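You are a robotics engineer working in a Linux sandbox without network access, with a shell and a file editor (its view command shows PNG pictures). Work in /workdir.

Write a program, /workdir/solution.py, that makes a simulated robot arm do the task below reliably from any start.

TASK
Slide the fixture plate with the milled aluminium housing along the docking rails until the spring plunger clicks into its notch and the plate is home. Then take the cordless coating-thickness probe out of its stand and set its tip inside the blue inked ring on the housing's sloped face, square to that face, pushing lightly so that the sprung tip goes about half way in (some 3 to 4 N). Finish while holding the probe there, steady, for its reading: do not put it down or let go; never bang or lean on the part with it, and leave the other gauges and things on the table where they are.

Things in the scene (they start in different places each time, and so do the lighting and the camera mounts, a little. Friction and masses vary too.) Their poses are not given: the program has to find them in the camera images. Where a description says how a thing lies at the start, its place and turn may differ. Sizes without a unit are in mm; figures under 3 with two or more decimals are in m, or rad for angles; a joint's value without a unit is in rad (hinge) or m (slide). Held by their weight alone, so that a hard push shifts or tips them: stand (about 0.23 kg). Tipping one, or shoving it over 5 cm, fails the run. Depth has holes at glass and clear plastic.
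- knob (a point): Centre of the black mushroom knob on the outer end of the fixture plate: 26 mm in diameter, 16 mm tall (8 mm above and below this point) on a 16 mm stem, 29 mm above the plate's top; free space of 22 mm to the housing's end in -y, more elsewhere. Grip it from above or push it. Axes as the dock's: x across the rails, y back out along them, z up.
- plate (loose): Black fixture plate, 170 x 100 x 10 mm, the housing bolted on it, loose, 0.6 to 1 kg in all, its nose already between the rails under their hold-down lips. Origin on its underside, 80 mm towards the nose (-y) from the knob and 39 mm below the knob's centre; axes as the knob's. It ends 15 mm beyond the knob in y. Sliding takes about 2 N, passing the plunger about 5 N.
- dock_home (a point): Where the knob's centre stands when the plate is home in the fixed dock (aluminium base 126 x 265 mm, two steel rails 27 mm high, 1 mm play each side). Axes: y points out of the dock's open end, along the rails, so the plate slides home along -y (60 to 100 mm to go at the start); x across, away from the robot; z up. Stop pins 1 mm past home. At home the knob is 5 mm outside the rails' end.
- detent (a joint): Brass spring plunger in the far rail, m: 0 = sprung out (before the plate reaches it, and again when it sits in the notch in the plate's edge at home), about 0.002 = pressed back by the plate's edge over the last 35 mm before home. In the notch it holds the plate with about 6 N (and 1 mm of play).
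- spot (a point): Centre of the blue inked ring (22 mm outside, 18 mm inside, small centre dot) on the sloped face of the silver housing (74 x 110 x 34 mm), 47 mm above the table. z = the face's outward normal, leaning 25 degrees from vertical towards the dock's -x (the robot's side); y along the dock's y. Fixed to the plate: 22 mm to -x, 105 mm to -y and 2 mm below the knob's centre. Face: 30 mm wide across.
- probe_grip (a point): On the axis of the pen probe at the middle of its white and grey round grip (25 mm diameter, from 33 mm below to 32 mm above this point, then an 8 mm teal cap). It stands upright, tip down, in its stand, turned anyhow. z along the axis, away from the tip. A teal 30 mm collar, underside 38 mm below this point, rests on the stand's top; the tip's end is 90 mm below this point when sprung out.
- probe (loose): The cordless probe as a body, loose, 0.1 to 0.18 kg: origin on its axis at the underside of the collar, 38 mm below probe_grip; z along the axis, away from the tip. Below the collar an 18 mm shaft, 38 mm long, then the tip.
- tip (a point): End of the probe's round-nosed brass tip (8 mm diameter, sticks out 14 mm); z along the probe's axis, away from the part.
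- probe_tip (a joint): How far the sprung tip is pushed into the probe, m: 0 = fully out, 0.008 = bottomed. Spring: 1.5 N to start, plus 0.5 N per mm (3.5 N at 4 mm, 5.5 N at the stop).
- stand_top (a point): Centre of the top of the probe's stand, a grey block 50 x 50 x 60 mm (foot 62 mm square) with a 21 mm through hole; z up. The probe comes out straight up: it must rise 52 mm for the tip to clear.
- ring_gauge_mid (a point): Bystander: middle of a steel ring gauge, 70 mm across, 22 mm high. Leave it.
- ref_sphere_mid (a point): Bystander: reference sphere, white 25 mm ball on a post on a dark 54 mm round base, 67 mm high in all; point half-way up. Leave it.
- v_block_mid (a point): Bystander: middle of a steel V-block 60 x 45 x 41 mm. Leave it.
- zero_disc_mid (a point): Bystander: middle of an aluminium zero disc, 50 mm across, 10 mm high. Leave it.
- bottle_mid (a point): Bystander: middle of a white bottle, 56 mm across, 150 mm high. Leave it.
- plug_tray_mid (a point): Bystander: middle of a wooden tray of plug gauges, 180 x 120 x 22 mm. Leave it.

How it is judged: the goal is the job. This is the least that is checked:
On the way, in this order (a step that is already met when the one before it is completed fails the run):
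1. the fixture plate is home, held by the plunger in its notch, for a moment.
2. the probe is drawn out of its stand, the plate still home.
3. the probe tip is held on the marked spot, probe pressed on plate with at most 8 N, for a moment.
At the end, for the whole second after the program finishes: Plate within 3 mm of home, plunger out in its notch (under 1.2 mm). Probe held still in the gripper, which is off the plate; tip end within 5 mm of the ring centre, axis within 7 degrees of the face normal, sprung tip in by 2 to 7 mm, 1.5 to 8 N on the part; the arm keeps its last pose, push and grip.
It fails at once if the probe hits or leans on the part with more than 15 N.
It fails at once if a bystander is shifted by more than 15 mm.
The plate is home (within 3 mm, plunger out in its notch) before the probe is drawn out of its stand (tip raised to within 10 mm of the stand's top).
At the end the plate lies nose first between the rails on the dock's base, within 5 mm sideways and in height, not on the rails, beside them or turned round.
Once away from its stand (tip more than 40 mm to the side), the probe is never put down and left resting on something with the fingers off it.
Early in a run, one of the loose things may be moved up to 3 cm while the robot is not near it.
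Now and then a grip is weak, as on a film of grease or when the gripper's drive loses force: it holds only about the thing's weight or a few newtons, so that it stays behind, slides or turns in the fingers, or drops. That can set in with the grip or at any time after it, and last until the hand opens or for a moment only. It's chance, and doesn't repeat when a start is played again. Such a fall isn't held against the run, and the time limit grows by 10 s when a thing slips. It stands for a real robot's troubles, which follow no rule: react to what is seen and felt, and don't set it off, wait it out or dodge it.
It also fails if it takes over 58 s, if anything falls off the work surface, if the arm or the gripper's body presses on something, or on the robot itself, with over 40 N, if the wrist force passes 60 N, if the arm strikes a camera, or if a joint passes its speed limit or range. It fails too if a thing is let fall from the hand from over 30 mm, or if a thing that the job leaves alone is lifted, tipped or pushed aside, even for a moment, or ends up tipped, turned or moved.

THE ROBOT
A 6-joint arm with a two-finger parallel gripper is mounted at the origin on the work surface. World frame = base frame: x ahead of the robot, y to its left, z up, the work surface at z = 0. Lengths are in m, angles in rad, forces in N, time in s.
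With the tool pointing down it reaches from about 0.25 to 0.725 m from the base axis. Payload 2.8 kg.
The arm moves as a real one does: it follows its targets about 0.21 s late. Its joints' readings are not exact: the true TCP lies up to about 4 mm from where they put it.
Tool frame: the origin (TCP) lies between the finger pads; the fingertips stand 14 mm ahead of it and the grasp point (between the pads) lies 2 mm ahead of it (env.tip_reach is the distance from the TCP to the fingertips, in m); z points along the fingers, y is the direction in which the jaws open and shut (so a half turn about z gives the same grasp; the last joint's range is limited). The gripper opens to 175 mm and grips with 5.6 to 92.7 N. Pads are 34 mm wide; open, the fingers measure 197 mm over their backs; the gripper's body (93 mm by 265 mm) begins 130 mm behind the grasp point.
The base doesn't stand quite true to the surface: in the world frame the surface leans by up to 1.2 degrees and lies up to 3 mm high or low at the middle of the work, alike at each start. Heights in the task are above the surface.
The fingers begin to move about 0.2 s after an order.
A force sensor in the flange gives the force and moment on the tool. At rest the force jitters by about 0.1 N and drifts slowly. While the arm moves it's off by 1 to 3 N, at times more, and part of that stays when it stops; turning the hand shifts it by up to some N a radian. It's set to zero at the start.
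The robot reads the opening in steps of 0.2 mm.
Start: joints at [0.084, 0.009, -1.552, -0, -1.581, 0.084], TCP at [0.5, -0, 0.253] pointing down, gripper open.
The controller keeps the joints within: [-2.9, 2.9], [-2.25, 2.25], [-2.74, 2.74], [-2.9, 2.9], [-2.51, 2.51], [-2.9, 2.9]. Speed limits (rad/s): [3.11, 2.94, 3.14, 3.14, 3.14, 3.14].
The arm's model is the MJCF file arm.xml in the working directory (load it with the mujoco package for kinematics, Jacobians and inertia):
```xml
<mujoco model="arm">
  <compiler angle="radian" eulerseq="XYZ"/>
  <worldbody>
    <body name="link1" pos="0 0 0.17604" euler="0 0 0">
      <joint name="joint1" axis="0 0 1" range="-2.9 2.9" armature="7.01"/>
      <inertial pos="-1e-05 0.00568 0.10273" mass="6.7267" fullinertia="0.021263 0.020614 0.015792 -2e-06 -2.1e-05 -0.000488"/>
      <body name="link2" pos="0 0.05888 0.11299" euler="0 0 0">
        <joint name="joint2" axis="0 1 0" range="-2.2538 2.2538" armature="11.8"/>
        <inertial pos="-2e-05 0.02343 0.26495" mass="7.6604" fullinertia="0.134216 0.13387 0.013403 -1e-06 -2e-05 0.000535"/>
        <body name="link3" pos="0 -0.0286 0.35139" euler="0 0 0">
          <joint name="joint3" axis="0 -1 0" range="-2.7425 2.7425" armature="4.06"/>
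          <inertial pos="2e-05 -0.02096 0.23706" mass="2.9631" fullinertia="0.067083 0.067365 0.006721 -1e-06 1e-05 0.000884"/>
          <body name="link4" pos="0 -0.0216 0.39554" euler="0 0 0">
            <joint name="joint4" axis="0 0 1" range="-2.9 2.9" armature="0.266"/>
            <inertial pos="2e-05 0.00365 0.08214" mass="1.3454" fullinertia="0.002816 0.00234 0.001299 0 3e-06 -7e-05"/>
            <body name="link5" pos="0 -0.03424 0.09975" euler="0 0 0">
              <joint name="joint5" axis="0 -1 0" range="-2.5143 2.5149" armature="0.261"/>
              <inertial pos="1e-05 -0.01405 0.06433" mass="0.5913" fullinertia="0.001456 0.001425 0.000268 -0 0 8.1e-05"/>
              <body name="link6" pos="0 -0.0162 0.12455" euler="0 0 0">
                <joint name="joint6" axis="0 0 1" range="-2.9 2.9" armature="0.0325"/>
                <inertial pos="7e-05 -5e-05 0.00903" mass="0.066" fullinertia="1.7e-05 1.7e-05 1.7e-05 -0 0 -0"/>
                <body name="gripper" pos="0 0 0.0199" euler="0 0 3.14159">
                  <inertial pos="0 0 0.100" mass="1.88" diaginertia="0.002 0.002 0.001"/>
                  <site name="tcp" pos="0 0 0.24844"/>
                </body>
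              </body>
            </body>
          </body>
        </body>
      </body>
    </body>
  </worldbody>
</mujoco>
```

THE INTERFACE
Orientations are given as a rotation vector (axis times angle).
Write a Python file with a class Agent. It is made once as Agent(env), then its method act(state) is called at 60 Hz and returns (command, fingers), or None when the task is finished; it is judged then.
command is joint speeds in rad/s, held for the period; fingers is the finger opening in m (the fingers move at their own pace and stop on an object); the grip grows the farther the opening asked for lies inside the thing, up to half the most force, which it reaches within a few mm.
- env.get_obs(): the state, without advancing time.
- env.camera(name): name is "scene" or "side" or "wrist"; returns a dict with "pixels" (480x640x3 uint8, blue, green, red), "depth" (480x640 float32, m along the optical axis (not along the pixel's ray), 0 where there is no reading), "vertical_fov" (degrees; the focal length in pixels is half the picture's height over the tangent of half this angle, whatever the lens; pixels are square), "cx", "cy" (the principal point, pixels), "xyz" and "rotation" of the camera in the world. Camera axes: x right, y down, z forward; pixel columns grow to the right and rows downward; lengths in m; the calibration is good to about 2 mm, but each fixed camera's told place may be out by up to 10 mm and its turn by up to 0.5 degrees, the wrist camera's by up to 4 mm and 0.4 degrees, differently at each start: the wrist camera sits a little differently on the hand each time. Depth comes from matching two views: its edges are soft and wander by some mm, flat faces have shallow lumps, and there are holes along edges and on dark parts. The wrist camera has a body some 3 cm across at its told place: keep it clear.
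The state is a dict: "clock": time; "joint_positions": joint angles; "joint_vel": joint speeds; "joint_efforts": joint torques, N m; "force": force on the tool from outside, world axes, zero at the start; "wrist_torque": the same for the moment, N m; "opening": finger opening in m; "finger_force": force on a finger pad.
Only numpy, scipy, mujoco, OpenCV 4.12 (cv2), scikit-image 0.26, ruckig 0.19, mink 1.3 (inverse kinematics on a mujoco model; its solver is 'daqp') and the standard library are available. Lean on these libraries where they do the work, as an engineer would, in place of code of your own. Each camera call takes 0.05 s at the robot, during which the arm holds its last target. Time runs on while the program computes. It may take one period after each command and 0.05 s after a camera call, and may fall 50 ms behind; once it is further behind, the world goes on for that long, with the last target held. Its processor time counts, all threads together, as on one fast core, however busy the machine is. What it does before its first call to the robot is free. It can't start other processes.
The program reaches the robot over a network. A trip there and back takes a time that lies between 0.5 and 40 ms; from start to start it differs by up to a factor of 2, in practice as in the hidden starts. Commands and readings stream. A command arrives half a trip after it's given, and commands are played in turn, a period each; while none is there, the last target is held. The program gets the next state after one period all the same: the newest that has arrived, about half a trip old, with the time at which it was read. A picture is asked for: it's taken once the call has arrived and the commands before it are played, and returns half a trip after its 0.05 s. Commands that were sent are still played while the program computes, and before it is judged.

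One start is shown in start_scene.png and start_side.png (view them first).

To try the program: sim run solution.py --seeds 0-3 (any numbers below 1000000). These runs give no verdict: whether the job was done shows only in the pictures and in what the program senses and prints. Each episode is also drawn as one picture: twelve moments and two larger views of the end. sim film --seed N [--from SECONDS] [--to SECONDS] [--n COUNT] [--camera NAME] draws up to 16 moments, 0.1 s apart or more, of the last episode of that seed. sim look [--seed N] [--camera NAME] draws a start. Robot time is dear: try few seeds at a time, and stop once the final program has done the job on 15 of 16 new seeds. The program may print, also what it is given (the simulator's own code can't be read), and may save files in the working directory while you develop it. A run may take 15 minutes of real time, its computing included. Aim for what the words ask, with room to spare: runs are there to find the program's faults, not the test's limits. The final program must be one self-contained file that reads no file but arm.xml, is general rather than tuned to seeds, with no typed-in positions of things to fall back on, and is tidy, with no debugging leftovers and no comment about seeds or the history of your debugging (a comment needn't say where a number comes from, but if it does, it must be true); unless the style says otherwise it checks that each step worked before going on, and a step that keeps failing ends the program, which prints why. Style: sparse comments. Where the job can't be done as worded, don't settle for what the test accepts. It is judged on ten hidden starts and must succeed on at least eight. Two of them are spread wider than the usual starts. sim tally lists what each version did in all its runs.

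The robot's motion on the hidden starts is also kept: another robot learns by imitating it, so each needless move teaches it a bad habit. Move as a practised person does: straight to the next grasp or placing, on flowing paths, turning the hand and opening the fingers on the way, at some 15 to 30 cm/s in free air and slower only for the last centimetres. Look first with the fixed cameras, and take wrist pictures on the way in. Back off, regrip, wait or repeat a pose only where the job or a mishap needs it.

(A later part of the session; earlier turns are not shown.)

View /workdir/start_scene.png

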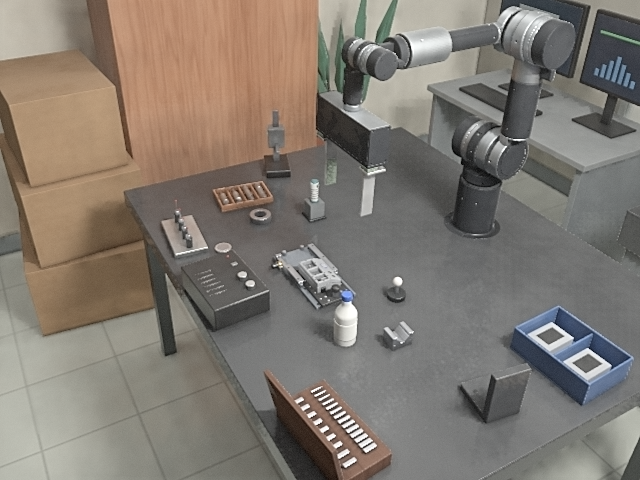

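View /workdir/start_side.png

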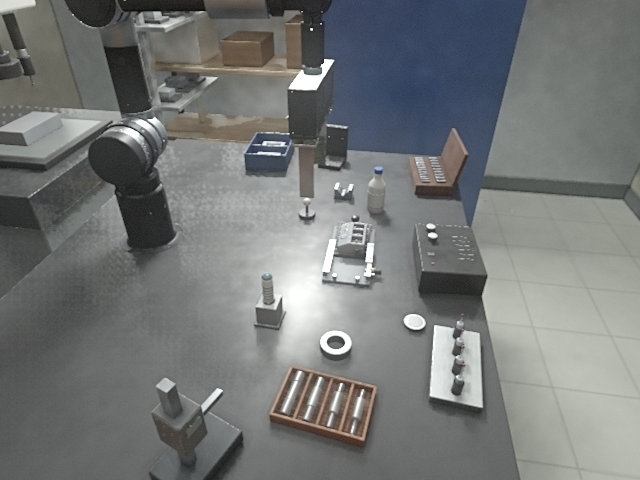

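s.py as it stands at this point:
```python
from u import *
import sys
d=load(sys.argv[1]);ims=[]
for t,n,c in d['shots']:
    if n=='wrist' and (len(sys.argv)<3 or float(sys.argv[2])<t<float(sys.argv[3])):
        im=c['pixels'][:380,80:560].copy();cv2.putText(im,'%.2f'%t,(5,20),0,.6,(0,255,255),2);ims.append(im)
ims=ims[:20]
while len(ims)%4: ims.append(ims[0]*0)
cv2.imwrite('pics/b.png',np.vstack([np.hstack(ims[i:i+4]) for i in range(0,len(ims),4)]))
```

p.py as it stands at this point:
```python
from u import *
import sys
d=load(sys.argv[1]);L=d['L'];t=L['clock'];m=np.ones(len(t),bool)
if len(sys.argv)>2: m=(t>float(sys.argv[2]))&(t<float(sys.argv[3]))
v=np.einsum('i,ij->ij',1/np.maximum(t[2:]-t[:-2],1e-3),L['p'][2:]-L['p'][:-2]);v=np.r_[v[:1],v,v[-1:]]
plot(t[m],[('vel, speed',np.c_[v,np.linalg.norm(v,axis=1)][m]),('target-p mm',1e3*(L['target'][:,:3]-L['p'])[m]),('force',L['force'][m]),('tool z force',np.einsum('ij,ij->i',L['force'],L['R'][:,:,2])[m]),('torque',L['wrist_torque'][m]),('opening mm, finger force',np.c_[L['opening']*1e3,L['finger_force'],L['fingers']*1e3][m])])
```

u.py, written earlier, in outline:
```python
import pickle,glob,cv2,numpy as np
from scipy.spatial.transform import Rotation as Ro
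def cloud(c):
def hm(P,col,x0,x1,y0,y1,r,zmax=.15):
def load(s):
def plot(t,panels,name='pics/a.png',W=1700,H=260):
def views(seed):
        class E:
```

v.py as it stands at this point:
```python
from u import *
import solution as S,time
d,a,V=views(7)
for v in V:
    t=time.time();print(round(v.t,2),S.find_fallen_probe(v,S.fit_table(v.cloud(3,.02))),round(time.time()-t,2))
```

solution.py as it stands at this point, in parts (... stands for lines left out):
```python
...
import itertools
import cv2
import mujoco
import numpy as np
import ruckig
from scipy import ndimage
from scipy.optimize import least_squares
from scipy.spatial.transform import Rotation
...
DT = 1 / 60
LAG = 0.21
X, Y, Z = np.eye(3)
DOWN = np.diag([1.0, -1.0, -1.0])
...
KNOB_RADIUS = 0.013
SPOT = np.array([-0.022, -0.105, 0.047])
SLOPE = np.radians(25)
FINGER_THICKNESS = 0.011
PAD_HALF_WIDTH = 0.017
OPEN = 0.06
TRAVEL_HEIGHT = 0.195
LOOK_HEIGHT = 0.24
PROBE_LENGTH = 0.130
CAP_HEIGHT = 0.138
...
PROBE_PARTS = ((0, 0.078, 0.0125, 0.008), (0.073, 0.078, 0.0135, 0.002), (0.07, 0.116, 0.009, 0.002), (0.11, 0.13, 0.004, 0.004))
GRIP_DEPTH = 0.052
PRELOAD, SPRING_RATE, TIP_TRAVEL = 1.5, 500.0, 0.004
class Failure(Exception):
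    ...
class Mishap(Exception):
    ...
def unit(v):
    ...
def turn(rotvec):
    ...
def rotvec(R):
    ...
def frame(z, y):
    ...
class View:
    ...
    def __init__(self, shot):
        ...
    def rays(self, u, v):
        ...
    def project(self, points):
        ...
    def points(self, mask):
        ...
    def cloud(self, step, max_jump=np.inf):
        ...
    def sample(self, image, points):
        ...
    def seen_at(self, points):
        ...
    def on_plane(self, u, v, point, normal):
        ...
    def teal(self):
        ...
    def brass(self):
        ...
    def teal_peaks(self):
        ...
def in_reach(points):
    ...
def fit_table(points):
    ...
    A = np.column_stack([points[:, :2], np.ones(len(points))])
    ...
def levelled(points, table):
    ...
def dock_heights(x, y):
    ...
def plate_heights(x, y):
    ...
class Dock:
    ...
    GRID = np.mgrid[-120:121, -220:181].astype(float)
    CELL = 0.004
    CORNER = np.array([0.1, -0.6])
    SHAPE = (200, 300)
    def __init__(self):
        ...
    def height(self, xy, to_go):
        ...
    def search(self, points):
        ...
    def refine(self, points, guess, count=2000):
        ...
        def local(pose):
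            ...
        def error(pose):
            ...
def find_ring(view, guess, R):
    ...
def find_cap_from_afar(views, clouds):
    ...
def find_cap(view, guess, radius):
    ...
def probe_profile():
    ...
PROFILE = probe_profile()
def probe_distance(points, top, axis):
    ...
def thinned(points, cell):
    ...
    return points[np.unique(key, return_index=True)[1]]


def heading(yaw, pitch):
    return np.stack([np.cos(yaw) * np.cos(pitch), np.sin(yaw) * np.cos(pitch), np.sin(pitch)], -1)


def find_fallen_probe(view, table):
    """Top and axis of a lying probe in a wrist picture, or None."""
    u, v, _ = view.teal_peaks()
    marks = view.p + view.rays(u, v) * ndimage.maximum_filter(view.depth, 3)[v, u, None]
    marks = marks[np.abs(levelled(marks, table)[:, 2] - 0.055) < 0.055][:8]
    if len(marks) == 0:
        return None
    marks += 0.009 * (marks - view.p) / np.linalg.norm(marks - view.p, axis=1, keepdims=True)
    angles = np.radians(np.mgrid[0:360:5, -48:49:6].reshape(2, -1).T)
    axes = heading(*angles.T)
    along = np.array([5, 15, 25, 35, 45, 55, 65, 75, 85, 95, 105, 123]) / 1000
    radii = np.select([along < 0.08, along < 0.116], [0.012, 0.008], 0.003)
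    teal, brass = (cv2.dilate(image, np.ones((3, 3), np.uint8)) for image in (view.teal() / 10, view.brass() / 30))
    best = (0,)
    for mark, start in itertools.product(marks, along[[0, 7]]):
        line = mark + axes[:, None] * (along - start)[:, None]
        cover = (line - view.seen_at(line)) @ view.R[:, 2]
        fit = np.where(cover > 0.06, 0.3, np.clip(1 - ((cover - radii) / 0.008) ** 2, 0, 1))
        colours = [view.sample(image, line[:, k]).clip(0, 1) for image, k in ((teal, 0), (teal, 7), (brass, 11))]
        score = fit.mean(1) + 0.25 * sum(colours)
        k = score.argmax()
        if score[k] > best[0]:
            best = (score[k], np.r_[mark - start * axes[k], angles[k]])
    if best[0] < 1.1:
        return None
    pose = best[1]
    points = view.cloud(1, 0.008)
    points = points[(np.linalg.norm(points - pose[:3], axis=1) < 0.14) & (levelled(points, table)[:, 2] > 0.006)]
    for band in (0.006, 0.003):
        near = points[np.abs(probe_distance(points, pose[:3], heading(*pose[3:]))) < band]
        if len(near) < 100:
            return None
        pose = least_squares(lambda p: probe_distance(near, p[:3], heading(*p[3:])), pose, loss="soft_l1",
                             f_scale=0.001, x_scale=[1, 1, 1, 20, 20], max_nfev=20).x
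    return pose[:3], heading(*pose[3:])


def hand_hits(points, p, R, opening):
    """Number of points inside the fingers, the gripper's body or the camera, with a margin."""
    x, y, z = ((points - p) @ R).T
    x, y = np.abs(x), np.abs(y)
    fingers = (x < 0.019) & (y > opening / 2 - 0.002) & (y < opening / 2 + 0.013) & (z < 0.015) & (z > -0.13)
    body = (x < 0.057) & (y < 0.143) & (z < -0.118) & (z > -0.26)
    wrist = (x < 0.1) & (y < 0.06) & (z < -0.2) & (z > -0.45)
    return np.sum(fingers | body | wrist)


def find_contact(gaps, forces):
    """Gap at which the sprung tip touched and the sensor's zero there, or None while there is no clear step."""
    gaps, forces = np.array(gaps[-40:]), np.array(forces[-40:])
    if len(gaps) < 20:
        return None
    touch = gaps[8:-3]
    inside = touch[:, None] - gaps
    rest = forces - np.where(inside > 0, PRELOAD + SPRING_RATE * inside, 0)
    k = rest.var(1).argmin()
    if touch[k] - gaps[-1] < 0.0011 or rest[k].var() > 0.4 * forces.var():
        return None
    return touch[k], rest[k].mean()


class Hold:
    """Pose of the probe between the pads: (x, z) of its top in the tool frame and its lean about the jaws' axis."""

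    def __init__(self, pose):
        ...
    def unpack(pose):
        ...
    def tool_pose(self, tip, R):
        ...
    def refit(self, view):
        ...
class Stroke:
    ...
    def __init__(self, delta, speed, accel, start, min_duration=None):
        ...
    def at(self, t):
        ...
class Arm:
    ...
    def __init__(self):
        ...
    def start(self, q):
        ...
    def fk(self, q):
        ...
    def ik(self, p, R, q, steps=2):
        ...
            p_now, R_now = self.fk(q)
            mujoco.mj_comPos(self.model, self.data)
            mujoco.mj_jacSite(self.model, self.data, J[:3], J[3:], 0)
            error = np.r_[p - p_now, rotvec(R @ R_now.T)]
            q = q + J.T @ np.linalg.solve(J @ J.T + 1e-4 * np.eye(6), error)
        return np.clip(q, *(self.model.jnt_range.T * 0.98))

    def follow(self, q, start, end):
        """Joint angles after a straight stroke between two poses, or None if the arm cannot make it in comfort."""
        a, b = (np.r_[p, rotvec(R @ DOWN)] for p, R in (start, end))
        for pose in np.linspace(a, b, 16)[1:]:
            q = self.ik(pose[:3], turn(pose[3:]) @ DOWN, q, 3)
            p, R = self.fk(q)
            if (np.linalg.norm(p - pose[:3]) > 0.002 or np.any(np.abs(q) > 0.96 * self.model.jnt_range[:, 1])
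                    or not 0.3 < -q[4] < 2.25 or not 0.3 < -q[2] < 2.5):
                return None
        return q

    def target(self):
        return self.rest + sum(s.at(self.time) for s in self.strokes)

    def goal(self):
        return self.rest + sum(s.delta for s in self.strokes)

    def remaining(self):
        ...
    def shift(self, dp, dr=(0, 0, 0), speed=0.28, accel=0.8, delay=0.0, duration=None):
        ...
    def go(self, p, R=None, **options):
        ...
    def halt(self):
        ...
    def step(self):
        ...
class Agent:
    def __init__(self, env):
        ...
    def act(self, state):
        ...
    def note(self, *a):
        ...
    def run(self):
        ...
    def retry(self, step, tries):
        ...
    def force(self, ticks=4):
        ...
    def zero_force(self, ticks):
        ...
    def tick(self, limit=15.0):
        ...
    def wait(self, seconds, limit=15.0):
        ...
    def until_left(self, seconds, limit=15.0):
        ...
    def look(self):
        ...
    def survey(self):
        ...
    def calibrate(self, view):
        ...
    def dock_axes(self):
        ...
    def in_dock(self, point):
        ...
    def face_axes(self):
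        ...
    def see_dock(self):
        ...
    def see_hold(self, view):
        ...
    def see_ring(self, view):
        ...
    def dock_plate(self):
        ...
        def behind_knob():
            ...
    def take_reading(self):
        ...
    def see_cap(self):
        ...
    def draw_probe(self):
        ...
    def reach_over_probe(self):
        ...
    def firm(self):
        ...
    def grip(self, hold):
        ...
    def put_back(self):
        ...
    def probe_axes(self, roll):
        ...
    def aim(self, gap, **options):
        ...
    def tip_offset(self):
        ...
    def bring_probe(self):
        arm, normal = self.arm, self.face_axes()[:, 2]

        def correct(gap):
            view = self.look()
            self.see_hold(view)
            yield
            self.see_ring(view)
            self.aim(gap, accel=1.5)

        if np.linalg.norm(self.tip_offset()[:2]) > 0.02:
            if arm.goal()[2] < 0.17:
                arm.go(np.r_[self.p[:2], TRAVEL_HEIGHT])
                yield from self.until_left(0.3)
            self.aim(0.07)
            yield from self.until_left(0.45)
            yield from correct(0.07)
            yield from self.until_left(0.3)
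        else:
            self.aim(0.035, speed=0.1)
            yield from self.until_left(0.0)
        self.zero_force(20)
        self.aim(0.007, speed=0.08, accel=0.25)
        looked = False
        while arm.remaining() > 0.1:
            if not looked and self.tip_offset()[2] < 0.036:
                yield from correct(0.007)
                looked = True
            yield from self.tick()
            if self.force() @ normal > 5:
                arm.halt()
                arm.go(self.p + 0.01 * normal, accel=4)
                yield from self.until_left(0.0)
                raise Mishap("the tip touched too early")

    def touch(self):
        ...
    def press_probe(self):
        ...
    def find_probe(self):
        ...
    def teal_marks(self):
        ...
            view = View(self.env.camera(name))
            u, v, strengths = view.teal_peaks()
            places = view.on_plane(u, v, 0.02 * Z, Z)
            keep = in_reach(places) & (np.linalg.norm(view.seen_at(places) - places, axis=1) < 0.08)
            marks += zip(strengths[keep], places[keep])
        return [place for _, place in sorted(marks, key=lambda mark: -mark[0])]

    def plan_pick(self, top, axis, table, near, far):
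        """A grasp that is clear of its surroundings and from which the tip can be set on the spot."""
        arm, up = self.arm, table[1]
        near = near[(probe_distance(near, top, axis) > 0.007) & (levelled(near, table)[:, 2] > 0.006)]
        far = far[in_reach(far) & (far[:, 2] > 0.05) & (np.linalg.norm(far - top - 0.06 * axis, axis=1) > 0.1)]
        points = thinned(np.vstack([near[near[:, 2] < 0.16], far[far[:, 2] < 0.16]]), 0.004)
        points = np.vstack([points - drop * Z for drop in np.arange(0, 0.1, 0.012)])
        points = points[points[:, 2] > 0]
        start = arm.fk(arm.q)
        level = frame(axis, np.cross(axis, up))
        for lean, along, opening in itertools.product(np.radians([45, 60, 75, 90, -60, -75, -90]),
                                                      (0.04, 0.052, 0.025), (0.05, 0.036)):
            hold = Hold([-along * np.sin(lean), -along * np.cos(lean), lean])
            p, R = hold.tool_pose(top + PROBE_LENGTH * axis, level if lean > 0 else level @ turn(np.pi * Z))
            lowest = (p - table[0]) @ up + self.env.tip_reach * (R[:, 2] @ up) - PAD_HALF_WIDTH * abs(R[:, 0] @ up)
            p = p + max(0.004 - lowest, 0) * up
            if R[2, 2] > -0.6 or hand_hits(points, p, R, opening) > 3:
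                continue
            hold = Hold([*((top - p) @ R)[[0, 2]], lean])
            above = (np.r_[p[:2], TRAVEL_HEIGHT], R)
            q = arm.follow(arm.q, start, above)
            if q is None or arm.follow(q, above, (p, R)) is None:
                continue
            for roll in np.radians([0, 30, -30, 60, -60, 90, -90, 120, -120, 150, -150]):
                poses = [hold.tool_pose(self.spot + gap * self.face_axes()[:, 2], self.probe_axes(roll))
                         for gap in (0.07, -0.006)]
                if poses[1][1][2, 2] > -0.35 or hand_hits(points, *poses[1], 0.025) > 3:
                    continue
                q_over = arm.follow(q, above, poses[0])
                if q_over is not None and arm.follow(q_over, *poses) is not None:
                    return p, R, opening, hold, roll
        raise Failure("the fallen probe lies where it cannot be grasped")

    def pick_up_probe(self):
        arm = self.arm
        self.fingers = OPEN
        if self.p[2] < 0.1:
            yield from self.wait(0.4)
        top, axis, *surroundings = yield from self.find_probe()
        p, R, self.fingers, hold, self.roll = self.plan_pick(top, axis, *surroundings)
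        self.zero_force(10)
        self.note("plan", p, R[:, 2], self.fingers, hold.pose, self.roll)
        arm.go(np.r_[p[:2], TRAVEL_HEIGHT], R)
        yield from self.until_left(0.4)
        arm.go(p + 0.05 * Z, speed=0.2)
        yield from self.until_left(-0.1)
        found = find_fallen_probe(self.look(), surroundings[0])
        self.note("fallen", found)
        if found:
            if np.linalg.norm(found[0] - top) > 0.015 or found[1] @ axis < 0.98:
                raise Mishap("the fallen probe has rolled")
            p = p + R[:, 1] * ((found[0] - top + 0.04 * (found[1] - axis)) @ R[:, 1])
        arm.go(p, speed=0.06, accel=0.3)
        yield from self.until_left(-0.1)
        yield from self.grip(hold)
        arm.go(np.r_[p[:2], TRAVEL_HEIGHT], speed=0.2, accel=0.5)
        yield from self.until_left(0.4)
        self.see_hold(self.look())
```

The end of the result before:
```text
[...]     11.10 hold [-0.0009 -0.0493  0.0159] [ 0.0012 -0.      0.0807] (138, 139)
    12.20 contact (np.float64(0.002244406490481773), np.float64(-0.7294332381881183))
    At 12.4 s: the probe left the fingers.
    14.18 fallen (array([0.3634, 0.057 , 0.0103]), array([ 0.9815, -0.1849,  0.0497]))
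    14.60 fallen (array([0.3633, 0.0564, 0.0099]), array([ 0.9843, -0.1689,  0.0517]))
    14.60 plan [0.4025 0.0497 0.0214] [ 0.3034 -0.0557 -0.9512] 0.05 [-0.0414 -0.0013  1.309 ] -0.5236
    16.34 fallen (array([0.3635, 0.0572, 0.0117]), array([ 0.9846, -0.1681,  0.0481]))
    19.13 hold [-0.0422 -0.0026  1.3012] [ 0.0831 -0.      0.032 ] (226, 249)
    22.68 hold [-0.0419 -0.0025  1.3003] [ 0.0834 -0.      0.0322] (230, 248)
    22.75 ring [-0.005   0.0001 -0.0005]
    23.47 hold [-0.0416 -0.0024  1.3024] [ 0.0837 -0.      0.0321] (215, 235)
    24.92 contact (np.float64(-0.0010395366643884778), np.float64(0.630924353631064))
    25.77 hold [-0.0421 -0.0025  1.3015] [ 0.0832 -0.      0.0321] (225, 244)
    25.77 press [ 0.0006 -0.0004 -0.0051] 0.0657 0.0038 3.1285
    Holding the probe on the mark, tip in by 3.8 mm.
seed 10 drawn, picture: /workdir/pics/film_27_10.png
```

```bash
cd /workdir; python3 s.py 8 10 30; python3 p.py 10 9 27
```

View /workdir/pics/b.png

View /workdir/pics/film_27_10.png

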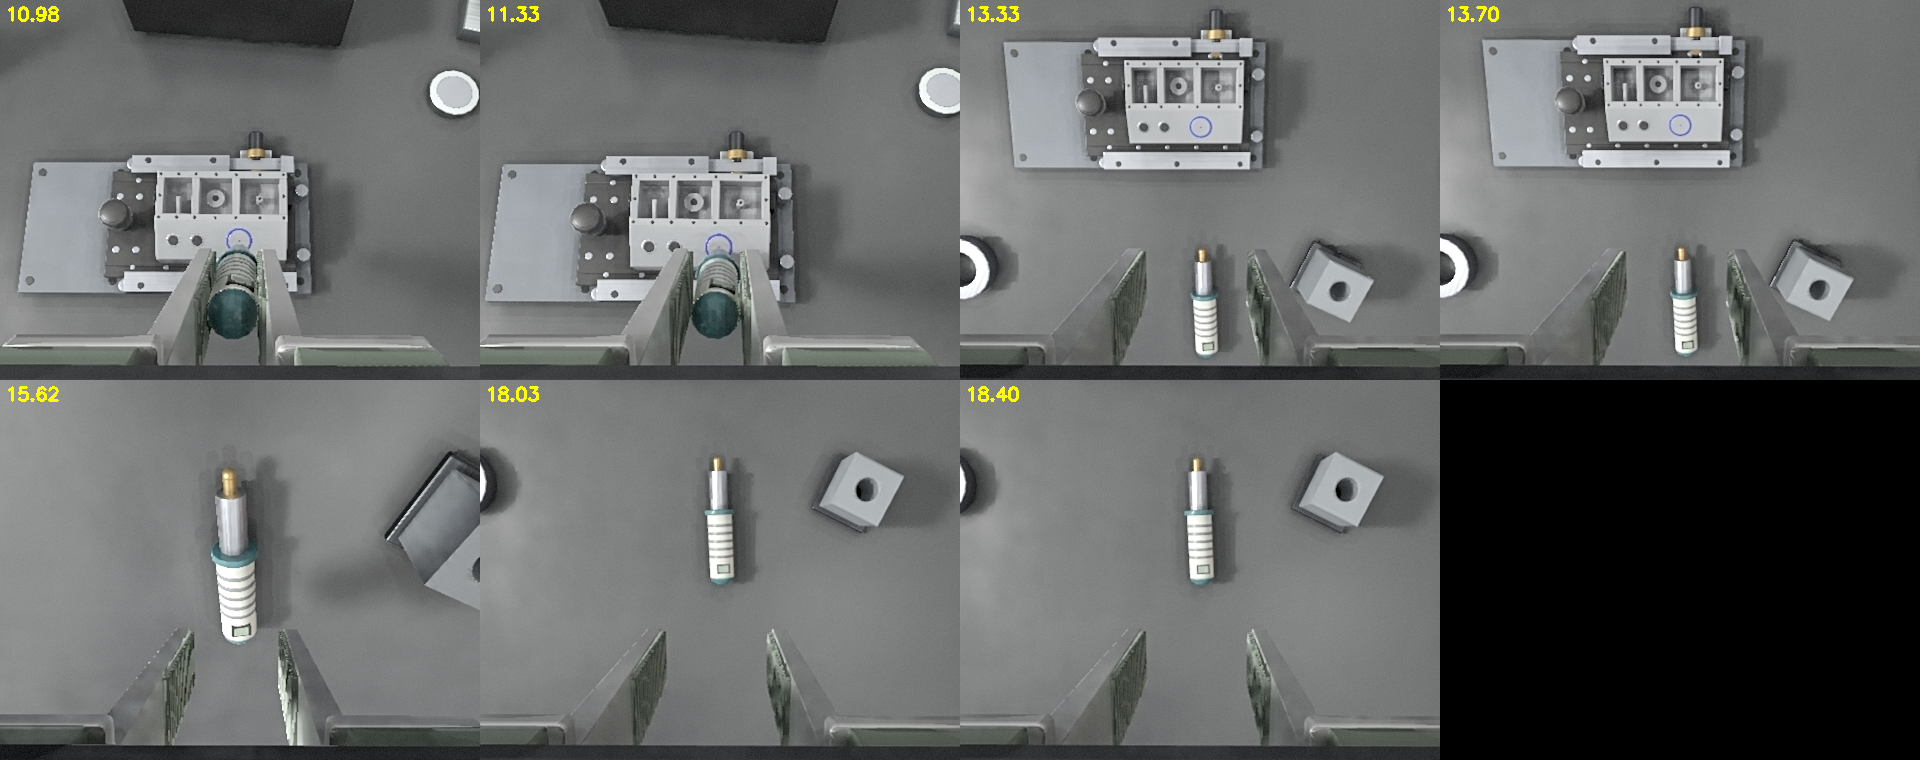

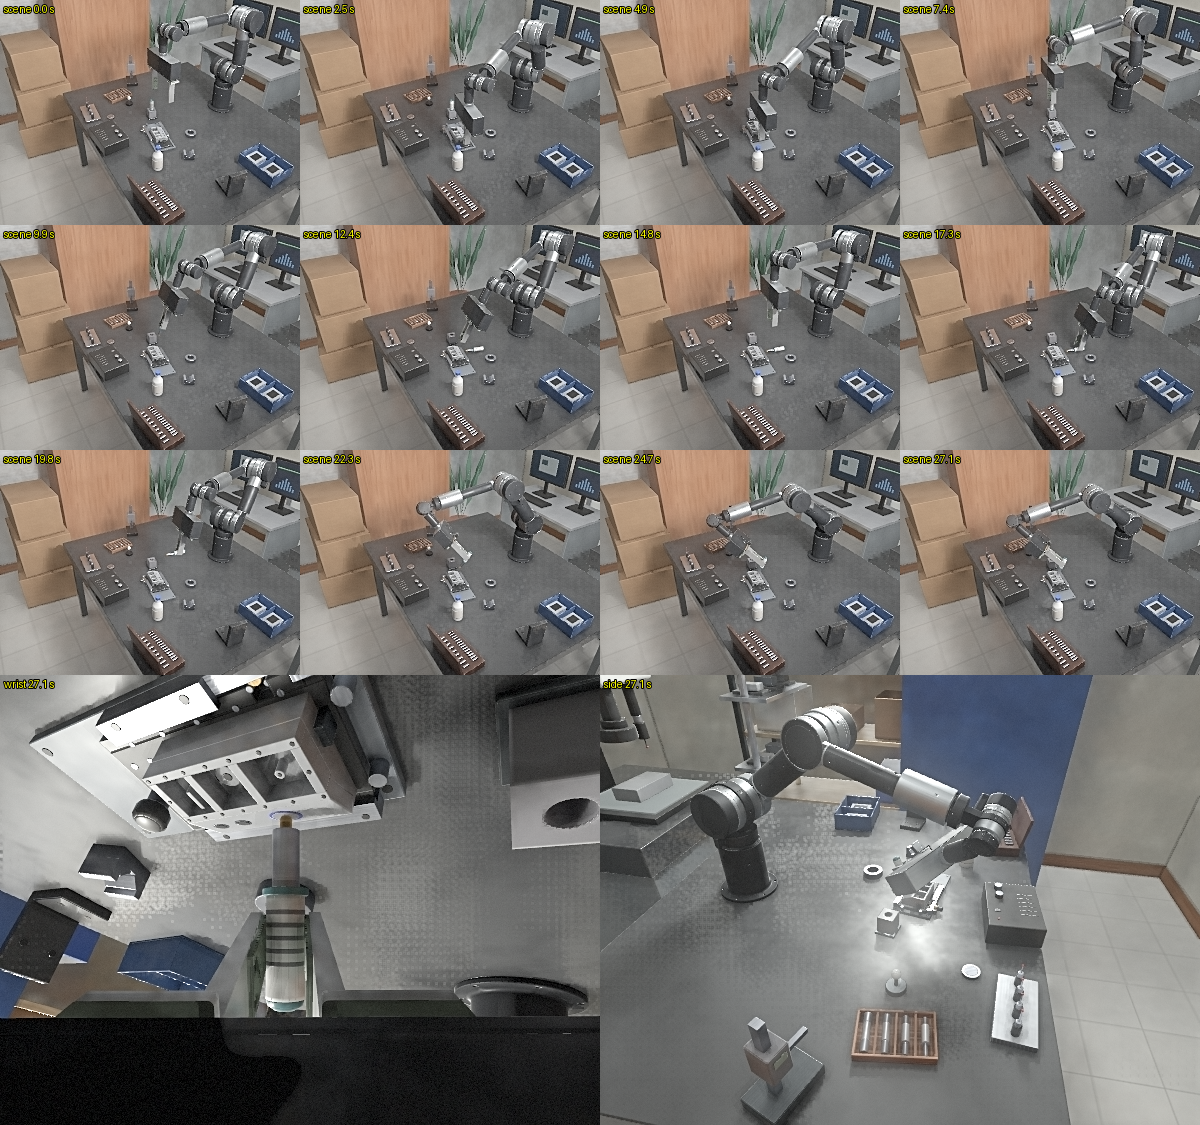

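```bash
cd /workdir; python3 - <<'E'
s=open('solution.py').read()
def rep(a,b,new):
    global s
    i=s.index(a);j=s.index(b,i) if b else len(s)
    s=s[:i]+new+s[j:]
def sub(a,b):
    global s
    assert a in s,a
    s=s.replace(a,b)
rep("def find_fallen_probe","def find_contact",'''def find_fallen_probe(view, table):
    """Top and axis of a lying probe in a wrist picture, or None."""
    along = np.array([4, 15, 25, 35, 45, 55, 65, 75, 85, 95, 105, 123]) / 1000
    radii = np.select([along < 0.08, along < 0.116], [0.012, 0.008], 0.003)
    teal, brass = (cv2.dilate(image, np.ones((7, 7), np.uint8)) for image in (view.teal() / 12, view.brass() / 30))

    def score(tops, axes):
        line = tops[:, None] + axes[:, None] * along[:, None]
        cover = (line - view.seen_at(line)) @ view.R[:, 2]
        shape = np.where(cover > 0.06, 0.3, np.clip(1 - ((cover - radii) / 0.008) ** 2, 0, 1))
        colours = [view.sample(image, line[:, k]).clip(0, 1) for image, k in ((teal, 0), (teal, 7), (brass, 11))]
        return shape.mean(1) + 0.25 * sum(colours)

    def refine(pose):
        for band in (0.009, 0.005, 0.003):
            near = points[np.abs(probe_distance(points, pose[:3], heading(*pose[3:]))) < band]
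            if len(near) > 50:
                pose = least_squares(lambda p: probe_distance(near, p[:3], heading(*p[3:])), pose, loss="soft_l1",
                                     f_scale=0.001, x_scale=[1, 1, 1, 20, 20], ftol=1e-3, max_nfev=10).x
        return pose

    u, v, _ = view.teal_peaks()
    marks = view.p + view.rays(u, v) * (ndimage.maximum_filter(view.depth, 3)[v, u, None] + 0.006)
    marks = marks[np.abs(levelled(marks, table)[:, 2] - 0.05) < 0.06][:6]
    if len(marks) == 0:
        return None
    points = view.cloud(2, 0.008)
    points = points[levelled(points, table)[:, 2] > 0.006]
    points = points[np.linalg.norm(points[:, None] - marks, axis=-1).min(1) < 0.14]
    angles = np.radians(np.mgrid[0:360:5, -48:49:8].reshape(2, -1).T)
    axes = heading(*angles.T)
    guesses = []
    for mark, start in itertools.product(marks, along[[0, 7]]):
        scores = score(mark - start * axes, axes)
        k = scores.argmax()
        guesses.append((scores[k], np.r_[mark - start * axes[k], angles[k]]))
    poses = [refine(pose) for _, pose in sorted(guesses, key=lambda guess: -guess[0])[:3]]
    tops, axes = np.array(poses)[:, :3], heading(*np.array(poses)[:, 3:].T)
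    # The cap and the collar look alike from afar, so each pose is also tried the other way round.
    tops, axes = np.vstack([tops, tops + 0.079 * axes]), np.vstack([axes, -axes])
    scores = score(tops, axes)
    k = scores.argmax()
    if scores[k] < 1.2:
        return None
    pose = refine(np.r_[tops[k], np.arctan2(axes[k, 1], axes[k, 0]), np.arcsin(axes[k, 2])])
    return pose[:3], heading(*pose[3:])


def hand_is_clear(points, p, R, opening):
    """Whether the fingers, the gripper's body and the wrist keep off the points and the table."""
    x, y, z = ((points - p) @ R).T
    x, y = np.abs(x), np.abs(y)
    fingers = (x < 0.019) & (y > opening / 2 - 0.002) & (y < opening / 2 + 0.013) & (z < 0.015) & (z > -0.13)
    body = (x < 0.057) & (y < 0.143) & (z < -0.118) & (z > -0.26)
    wrist = (x < 0.1) & (y < 0.07) & (z < -0.2) & (z > -0.47)
    lowest = p[2] - 0.128 * R[2, 2] - 0.047 * abs(R[2, 0]) - 0.133 * abs(R[2, 1])
    return lowest > 0.035 and np.sum(fingers | body | wrist) <= 3


''')
rep("    def follow","    def target",'''    def follow(self, q, start, end, clear):
        """Joint angles after a straight stroke between two poses, or None if it is out of reach or not clear."""
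        a, b = (np.r_[p, rotvec(R @ DOWN)] for p, R in (start, end))
        steps = 2 + int(np.linalg.norm(b - a) / 0.15)
        for pose in np.linspace(a, b, steps + 1)[1:]:
            q = self.ik(pose[:3], turn(pose[3:]) @ DOWN, q, 4)
            p, R = self.fk(q)
            if (np.linalg.norm(p - pose[:3]) > 0.001 or np.any(np.abs(q) > 0.96 * self.model.jnt_range[:, 1])
                    or not 0.3 < -q[4] < 2.25 or not 0.3 < -q[2] < 2.58 or not clear(p, R)):
                return None
        return q

''')
rep("    def plan_pick","    def pick_up_probe",'''    def plan_pick(self, top, axis, table, near, far):
        """A clear grasp from which the tip can be set on the spot: tool pose, opening, hold and roll."""
        arm, up = self.arm, table[1]
        near = near[(probe_distance(near, top, axis) > 0.007) & (levelled(near, table)[:, 2] > 0.006)]
        far = far[(far[:, 2] > 0.04) & (np.linalg.norm(far - top - 0.06 * axis, axis=1) > 0.1)]
        points = np.vstack([near, far])
        points = points[(points[:, 2] < 0.16) & (np.linalg.norm(points, axis=1) < 1.1)]
        points = np.vstack([thinned(points, 0.005) - drop * Z for drop in np.arange(0, 0.15, 0.012)])
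        points = thinned(points[points[:, 2] > 0], 0.004)
        level = frame(axis, np.cross(axis, up))

        def clear(p, R):
            return hand_is_clear(points, p, R, 0.025)

        def grasp(lean):
            for opening, along in itertools.product((0.05, 0.036), (0.04, 0.052, 0.025)):
                hold = Hold([-along * np.sin(lean), -along * np.cos(lean), lean])
                p, R = hold.tool_pose(top + PROBE_LENGTH * axis, level if lean > 0 else level @ turn(np.pi * Z))
                lowest = (p - table[0] + self.env.tip_reach * R[:, 2]) @ up - PAD_HALF_WIDTH * abs(R[:, 0] @ up)
                p = p + max(0.004 - lowest, 0) * up
                if R[2, 2] < -0.6 and hand_is_clear(points, p, R, opening):
                    return p, R, opening, Hold([*((top - p) @ R)[[0, 2]], lean])
            return None

        for lean in np.radians([45, 55, 65, 75, 82, 90, -60, -75, -90]):
            found = grasp(lean)
            if found is None:
                continue
            p, R, opening, hold = found
            above = (np.r_[p[:2], TRAVEL_HEIGHT], R)
            q = arm.follow(arm.q, arm.fk(arm.q), above, clear)
            if q is None or arm.follow(q, above, (p, R), lambda *pose: True) is None:
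                continue
            for roll in np.radians([0, 25, -25, 45, -45, 60, -60]) + (lean < 0) * np.pi:
                over, on = (hold.tool_pose(self.spot + gap * self.face_axes()[:, 2], self.probe_axes(roll))
                            for gap in (0.07, -0.006))
                q_over = arm.follow(q, above, over, clear) if clear(*on) else None
                if q_over is not None and arm.follow(q_over, over, on, clear) is not None:
                    return p, R, opening, hold, roll
        raise Failure("the fallen probe lies where it cannot be grasped")

''')
sub("if np.linalg.norm(self.tip_offset()[:2]) > 0.02:","if np.linalg.norm(self.tip_offset()) > 0.035:")
open('solution.py','w').write(s)
E
cat > v.py <<'E'
from u import *
import solution as S,time
for seed in (7,8,9,10):
  d,a,V=views(seed)
  for v in V:
    t=time.time();r=S.find_fallen_probe(v,S.fit_table(v.cloud(3,.02)))
    if r: print(seed,round(v.t,2),r,round(time.time()-t,2))
class E: tip_reach=.014
for seed in(8,6,2):
  d,a,V=views(seed);a.env=E();a.pose=[n[1][1] for n in d['notes'] if n[1][0]=='dock'][-1];a.table=(np.zeros(3),S.Z);a.spot=a.in_dock(S.SPOT)
  print(seed,a.spot)
  for g in((-.2,0),(-.12,0),(-.1,-.2),(0,-.35),(-.15,.15)):
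    row=[];T=0
    for yaw in range(0,360,30):
        ax=S.heading(np.radians(yaw),.04);top=np.r_[a.spot[:2]+g,.013]-.04*ax
        a.arm.start(d['L']['joint_positions'][0]);a.arm.q=a.arm.ik(np.r_[top[:2]-[.04,0],.24],a.dock_axes()@S.DOWN,a.arm.q,30)
        t=time.time()
        try: r=a.plan_pick(top,ax,a.table,np.array([[.9,0,.05]]),np.array([[.9,0,.05]]));row.append('%d/%d'%(round(np.degrees(r[3].pose[2])),round(np.degrees(r[4]))))
        except S.Failure: row.append('--')
        T=max(T,time.time()-t)
    print(g,*['%8s'%r for r in row],round(T,2))
E
OMP_NUM_THREADS=1 python3 v.py
```

```text
7 13.27 (array([ 0.3427, -0.0381,  0.0127]), array([ 0.7267, -0.6856,  0.0443])) 0.19
7 13.64 (array([ 0.3424, -0.0388,  0.0125]), array([ 0.7412, -0.6697,  0.0453])) 0.18
7 14.01 (array([ 0.3427, -0.0377,  0.0125]), array([ 0.7249, -0.6873,  0.0459])) 0.19
7 14.38 (array([ 0.3423, -0.0376,  0.0128]), array([ 0.7296, -0.6826,  0.0404])) 0.19
7 14.75 (array([ 0.3429, -0.0382,  0.0131]), array([ 0.7281, -0.6845,  0.0374])) 0.2
7 16.73 (array([ 0.344 , -0.0371,  0.0146]), array([ 0.7355, -0.6763,  0.0403])) 0.2
7 22.27 (array([0.5239, 0.0895, 0.1771]), array([ 0.4265, -0.0566, -0.9027])) 0.21
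7 24.38 (array([0.5307, 0.0886, 0.1619]), array([ 0.4248, -0.0615, -0.9032])) 0.24
8 13.33 (array([ 0.3085, -0.1071,  0.0154]), array([0.9812, 0.1903, 0.0314])) 0.21
8 13.7 (array([ 0.3087, -0.1054,  0.0146]), array([0.9863, 0.1593, 0.0423])) 0.17
8 15.62 (array([ 0.3098, -0.1066,  0.0145]), array([0.9813, 0.1895, 0.033 ])) 0.22
8 18.03 (array([ 0.3084, -0.1071,  0.0161]), array([0.9847, 0.1721, 0.0268])) 0.21
8 18.4 (array([ 0.3089, -0.1076,  0.0162]), array([0.983 , 0.1814, 0.027 ])) 0.2
9 11.22 (array([0.5   , 0.0466, 0.0162]), array([-0.0244,  0.9994,  0.0234])) 0.18
9 11.67 (array([0.5006, 0.0463, 0.0161]), array([-0.0302,  0.9993,  0.0237])) 0.17
9 17.24 (array([0.4982, 0.045 , 0.1181]), array([-0.0321,  0.9994,  0.0153])) 0.16
9 22.72 (array([ 0.5753, -0.1275,  0.1636]), array([ 0.442 ,  0.0568, -0.8952])) 0.24
10 14.18 (array([0.3636, 0.0571, 0.0104]), array([ 0.9809, -0.1881,  0.0498])) 0.18
10 14.6 (array([0.3633, 0.0565, 0.0099]), array([ 0.9838, -0.1714,  0.0519])) 0.21
10 16.34 (array([0.3634, 0.0572, 0.0117]), array([ 0.9849, -0.1667,  0.0473])) 0.23
8 [ 0.5618 -0.0624  0.047 ]
(-0.2, 0)    75/25     65/0     45/0     45/0     45/0    82/45  -90/225    75/25     45/0     45/0     65/0    82/45 0.69
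(-0.12, 0)     65/0     45/0     45/0     45/0     45/0    82/45  -90/225    75/25     45/0     45/0     45/0     65/0 0.7
(-0.1, -0.2)     45/0     45/0     45/0     45/0     55/0  -90/225  -90/225     45/0     45/0     45/0     45/0     55/0 0.64
(0, -0.35)     45/0     45/0     45/0    75/25    82/45  -90/225  -90/225     65/0     45/0     45/0     45/0     65/0 0.23
(-0.15, 0.15)    75/25     65/0     45/0     45/0     45/0     45/0  -90/225  -90/225     45/0     45/0     45/0     65/0 0.78
6 [0.6272 0.0174 0.047 ]
(-0.2, 0)   75/-45    65/45     45/0     45/0     45/0     45/0  -60/155  -60/155     45/0     45/0     45/0    65/45 0.39
(-0.12, 0)    65/45     45/0     45/0     45/0     45/0     55/0  -60/155  -60/155     45/0     45/0     45/0     55/0 0.39
(-0.1, -0.2)     45/0     45/0     45/0     45/0     55/0  -60/155  -60/155     45/0     45/0     45/0     45/0     55/0 0.25
(0, -0.35)     45/0     45/0     45/0    75/60       --       --       --   75/-45     45/0     45/0     45/0    65/45 0.5
(-0.15, 0.15)    65/45     55/0     45/0     45/0     45/0     45/0  -60/155  -60/155     45/0     45/0     45/0     45/0 0.53
2 [ 0.4504 -0.0067  0.047 ]
(-0.2, 0)       --       --     45/0     45/0     45/0     75/0       --       --     65/0     45/0       --       -- 0.69
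(-0.12, 0)   82/-25   82/-25     45/0     45/0     45/0     75/0       --   90/-45     45/0     45/0     45/0   82/-25 0.74
(-0.1, -0.2)     65/0     45/0     45/0     45/0     65/0       --       --     45/0     45/0     45/0     75/0     75/0 0.75
(0, -0.35)     45/0     45/0     45/0     45/0   82/-25       --       --     45/0     45/0     45/0     45/0     55/0 0.6
(-0.15, 0.15)   82/-25   82/-25     75/0     45/0     45/0     45/0     75/0       --   82/-25     45/0     45/0     75/0 0.53
```

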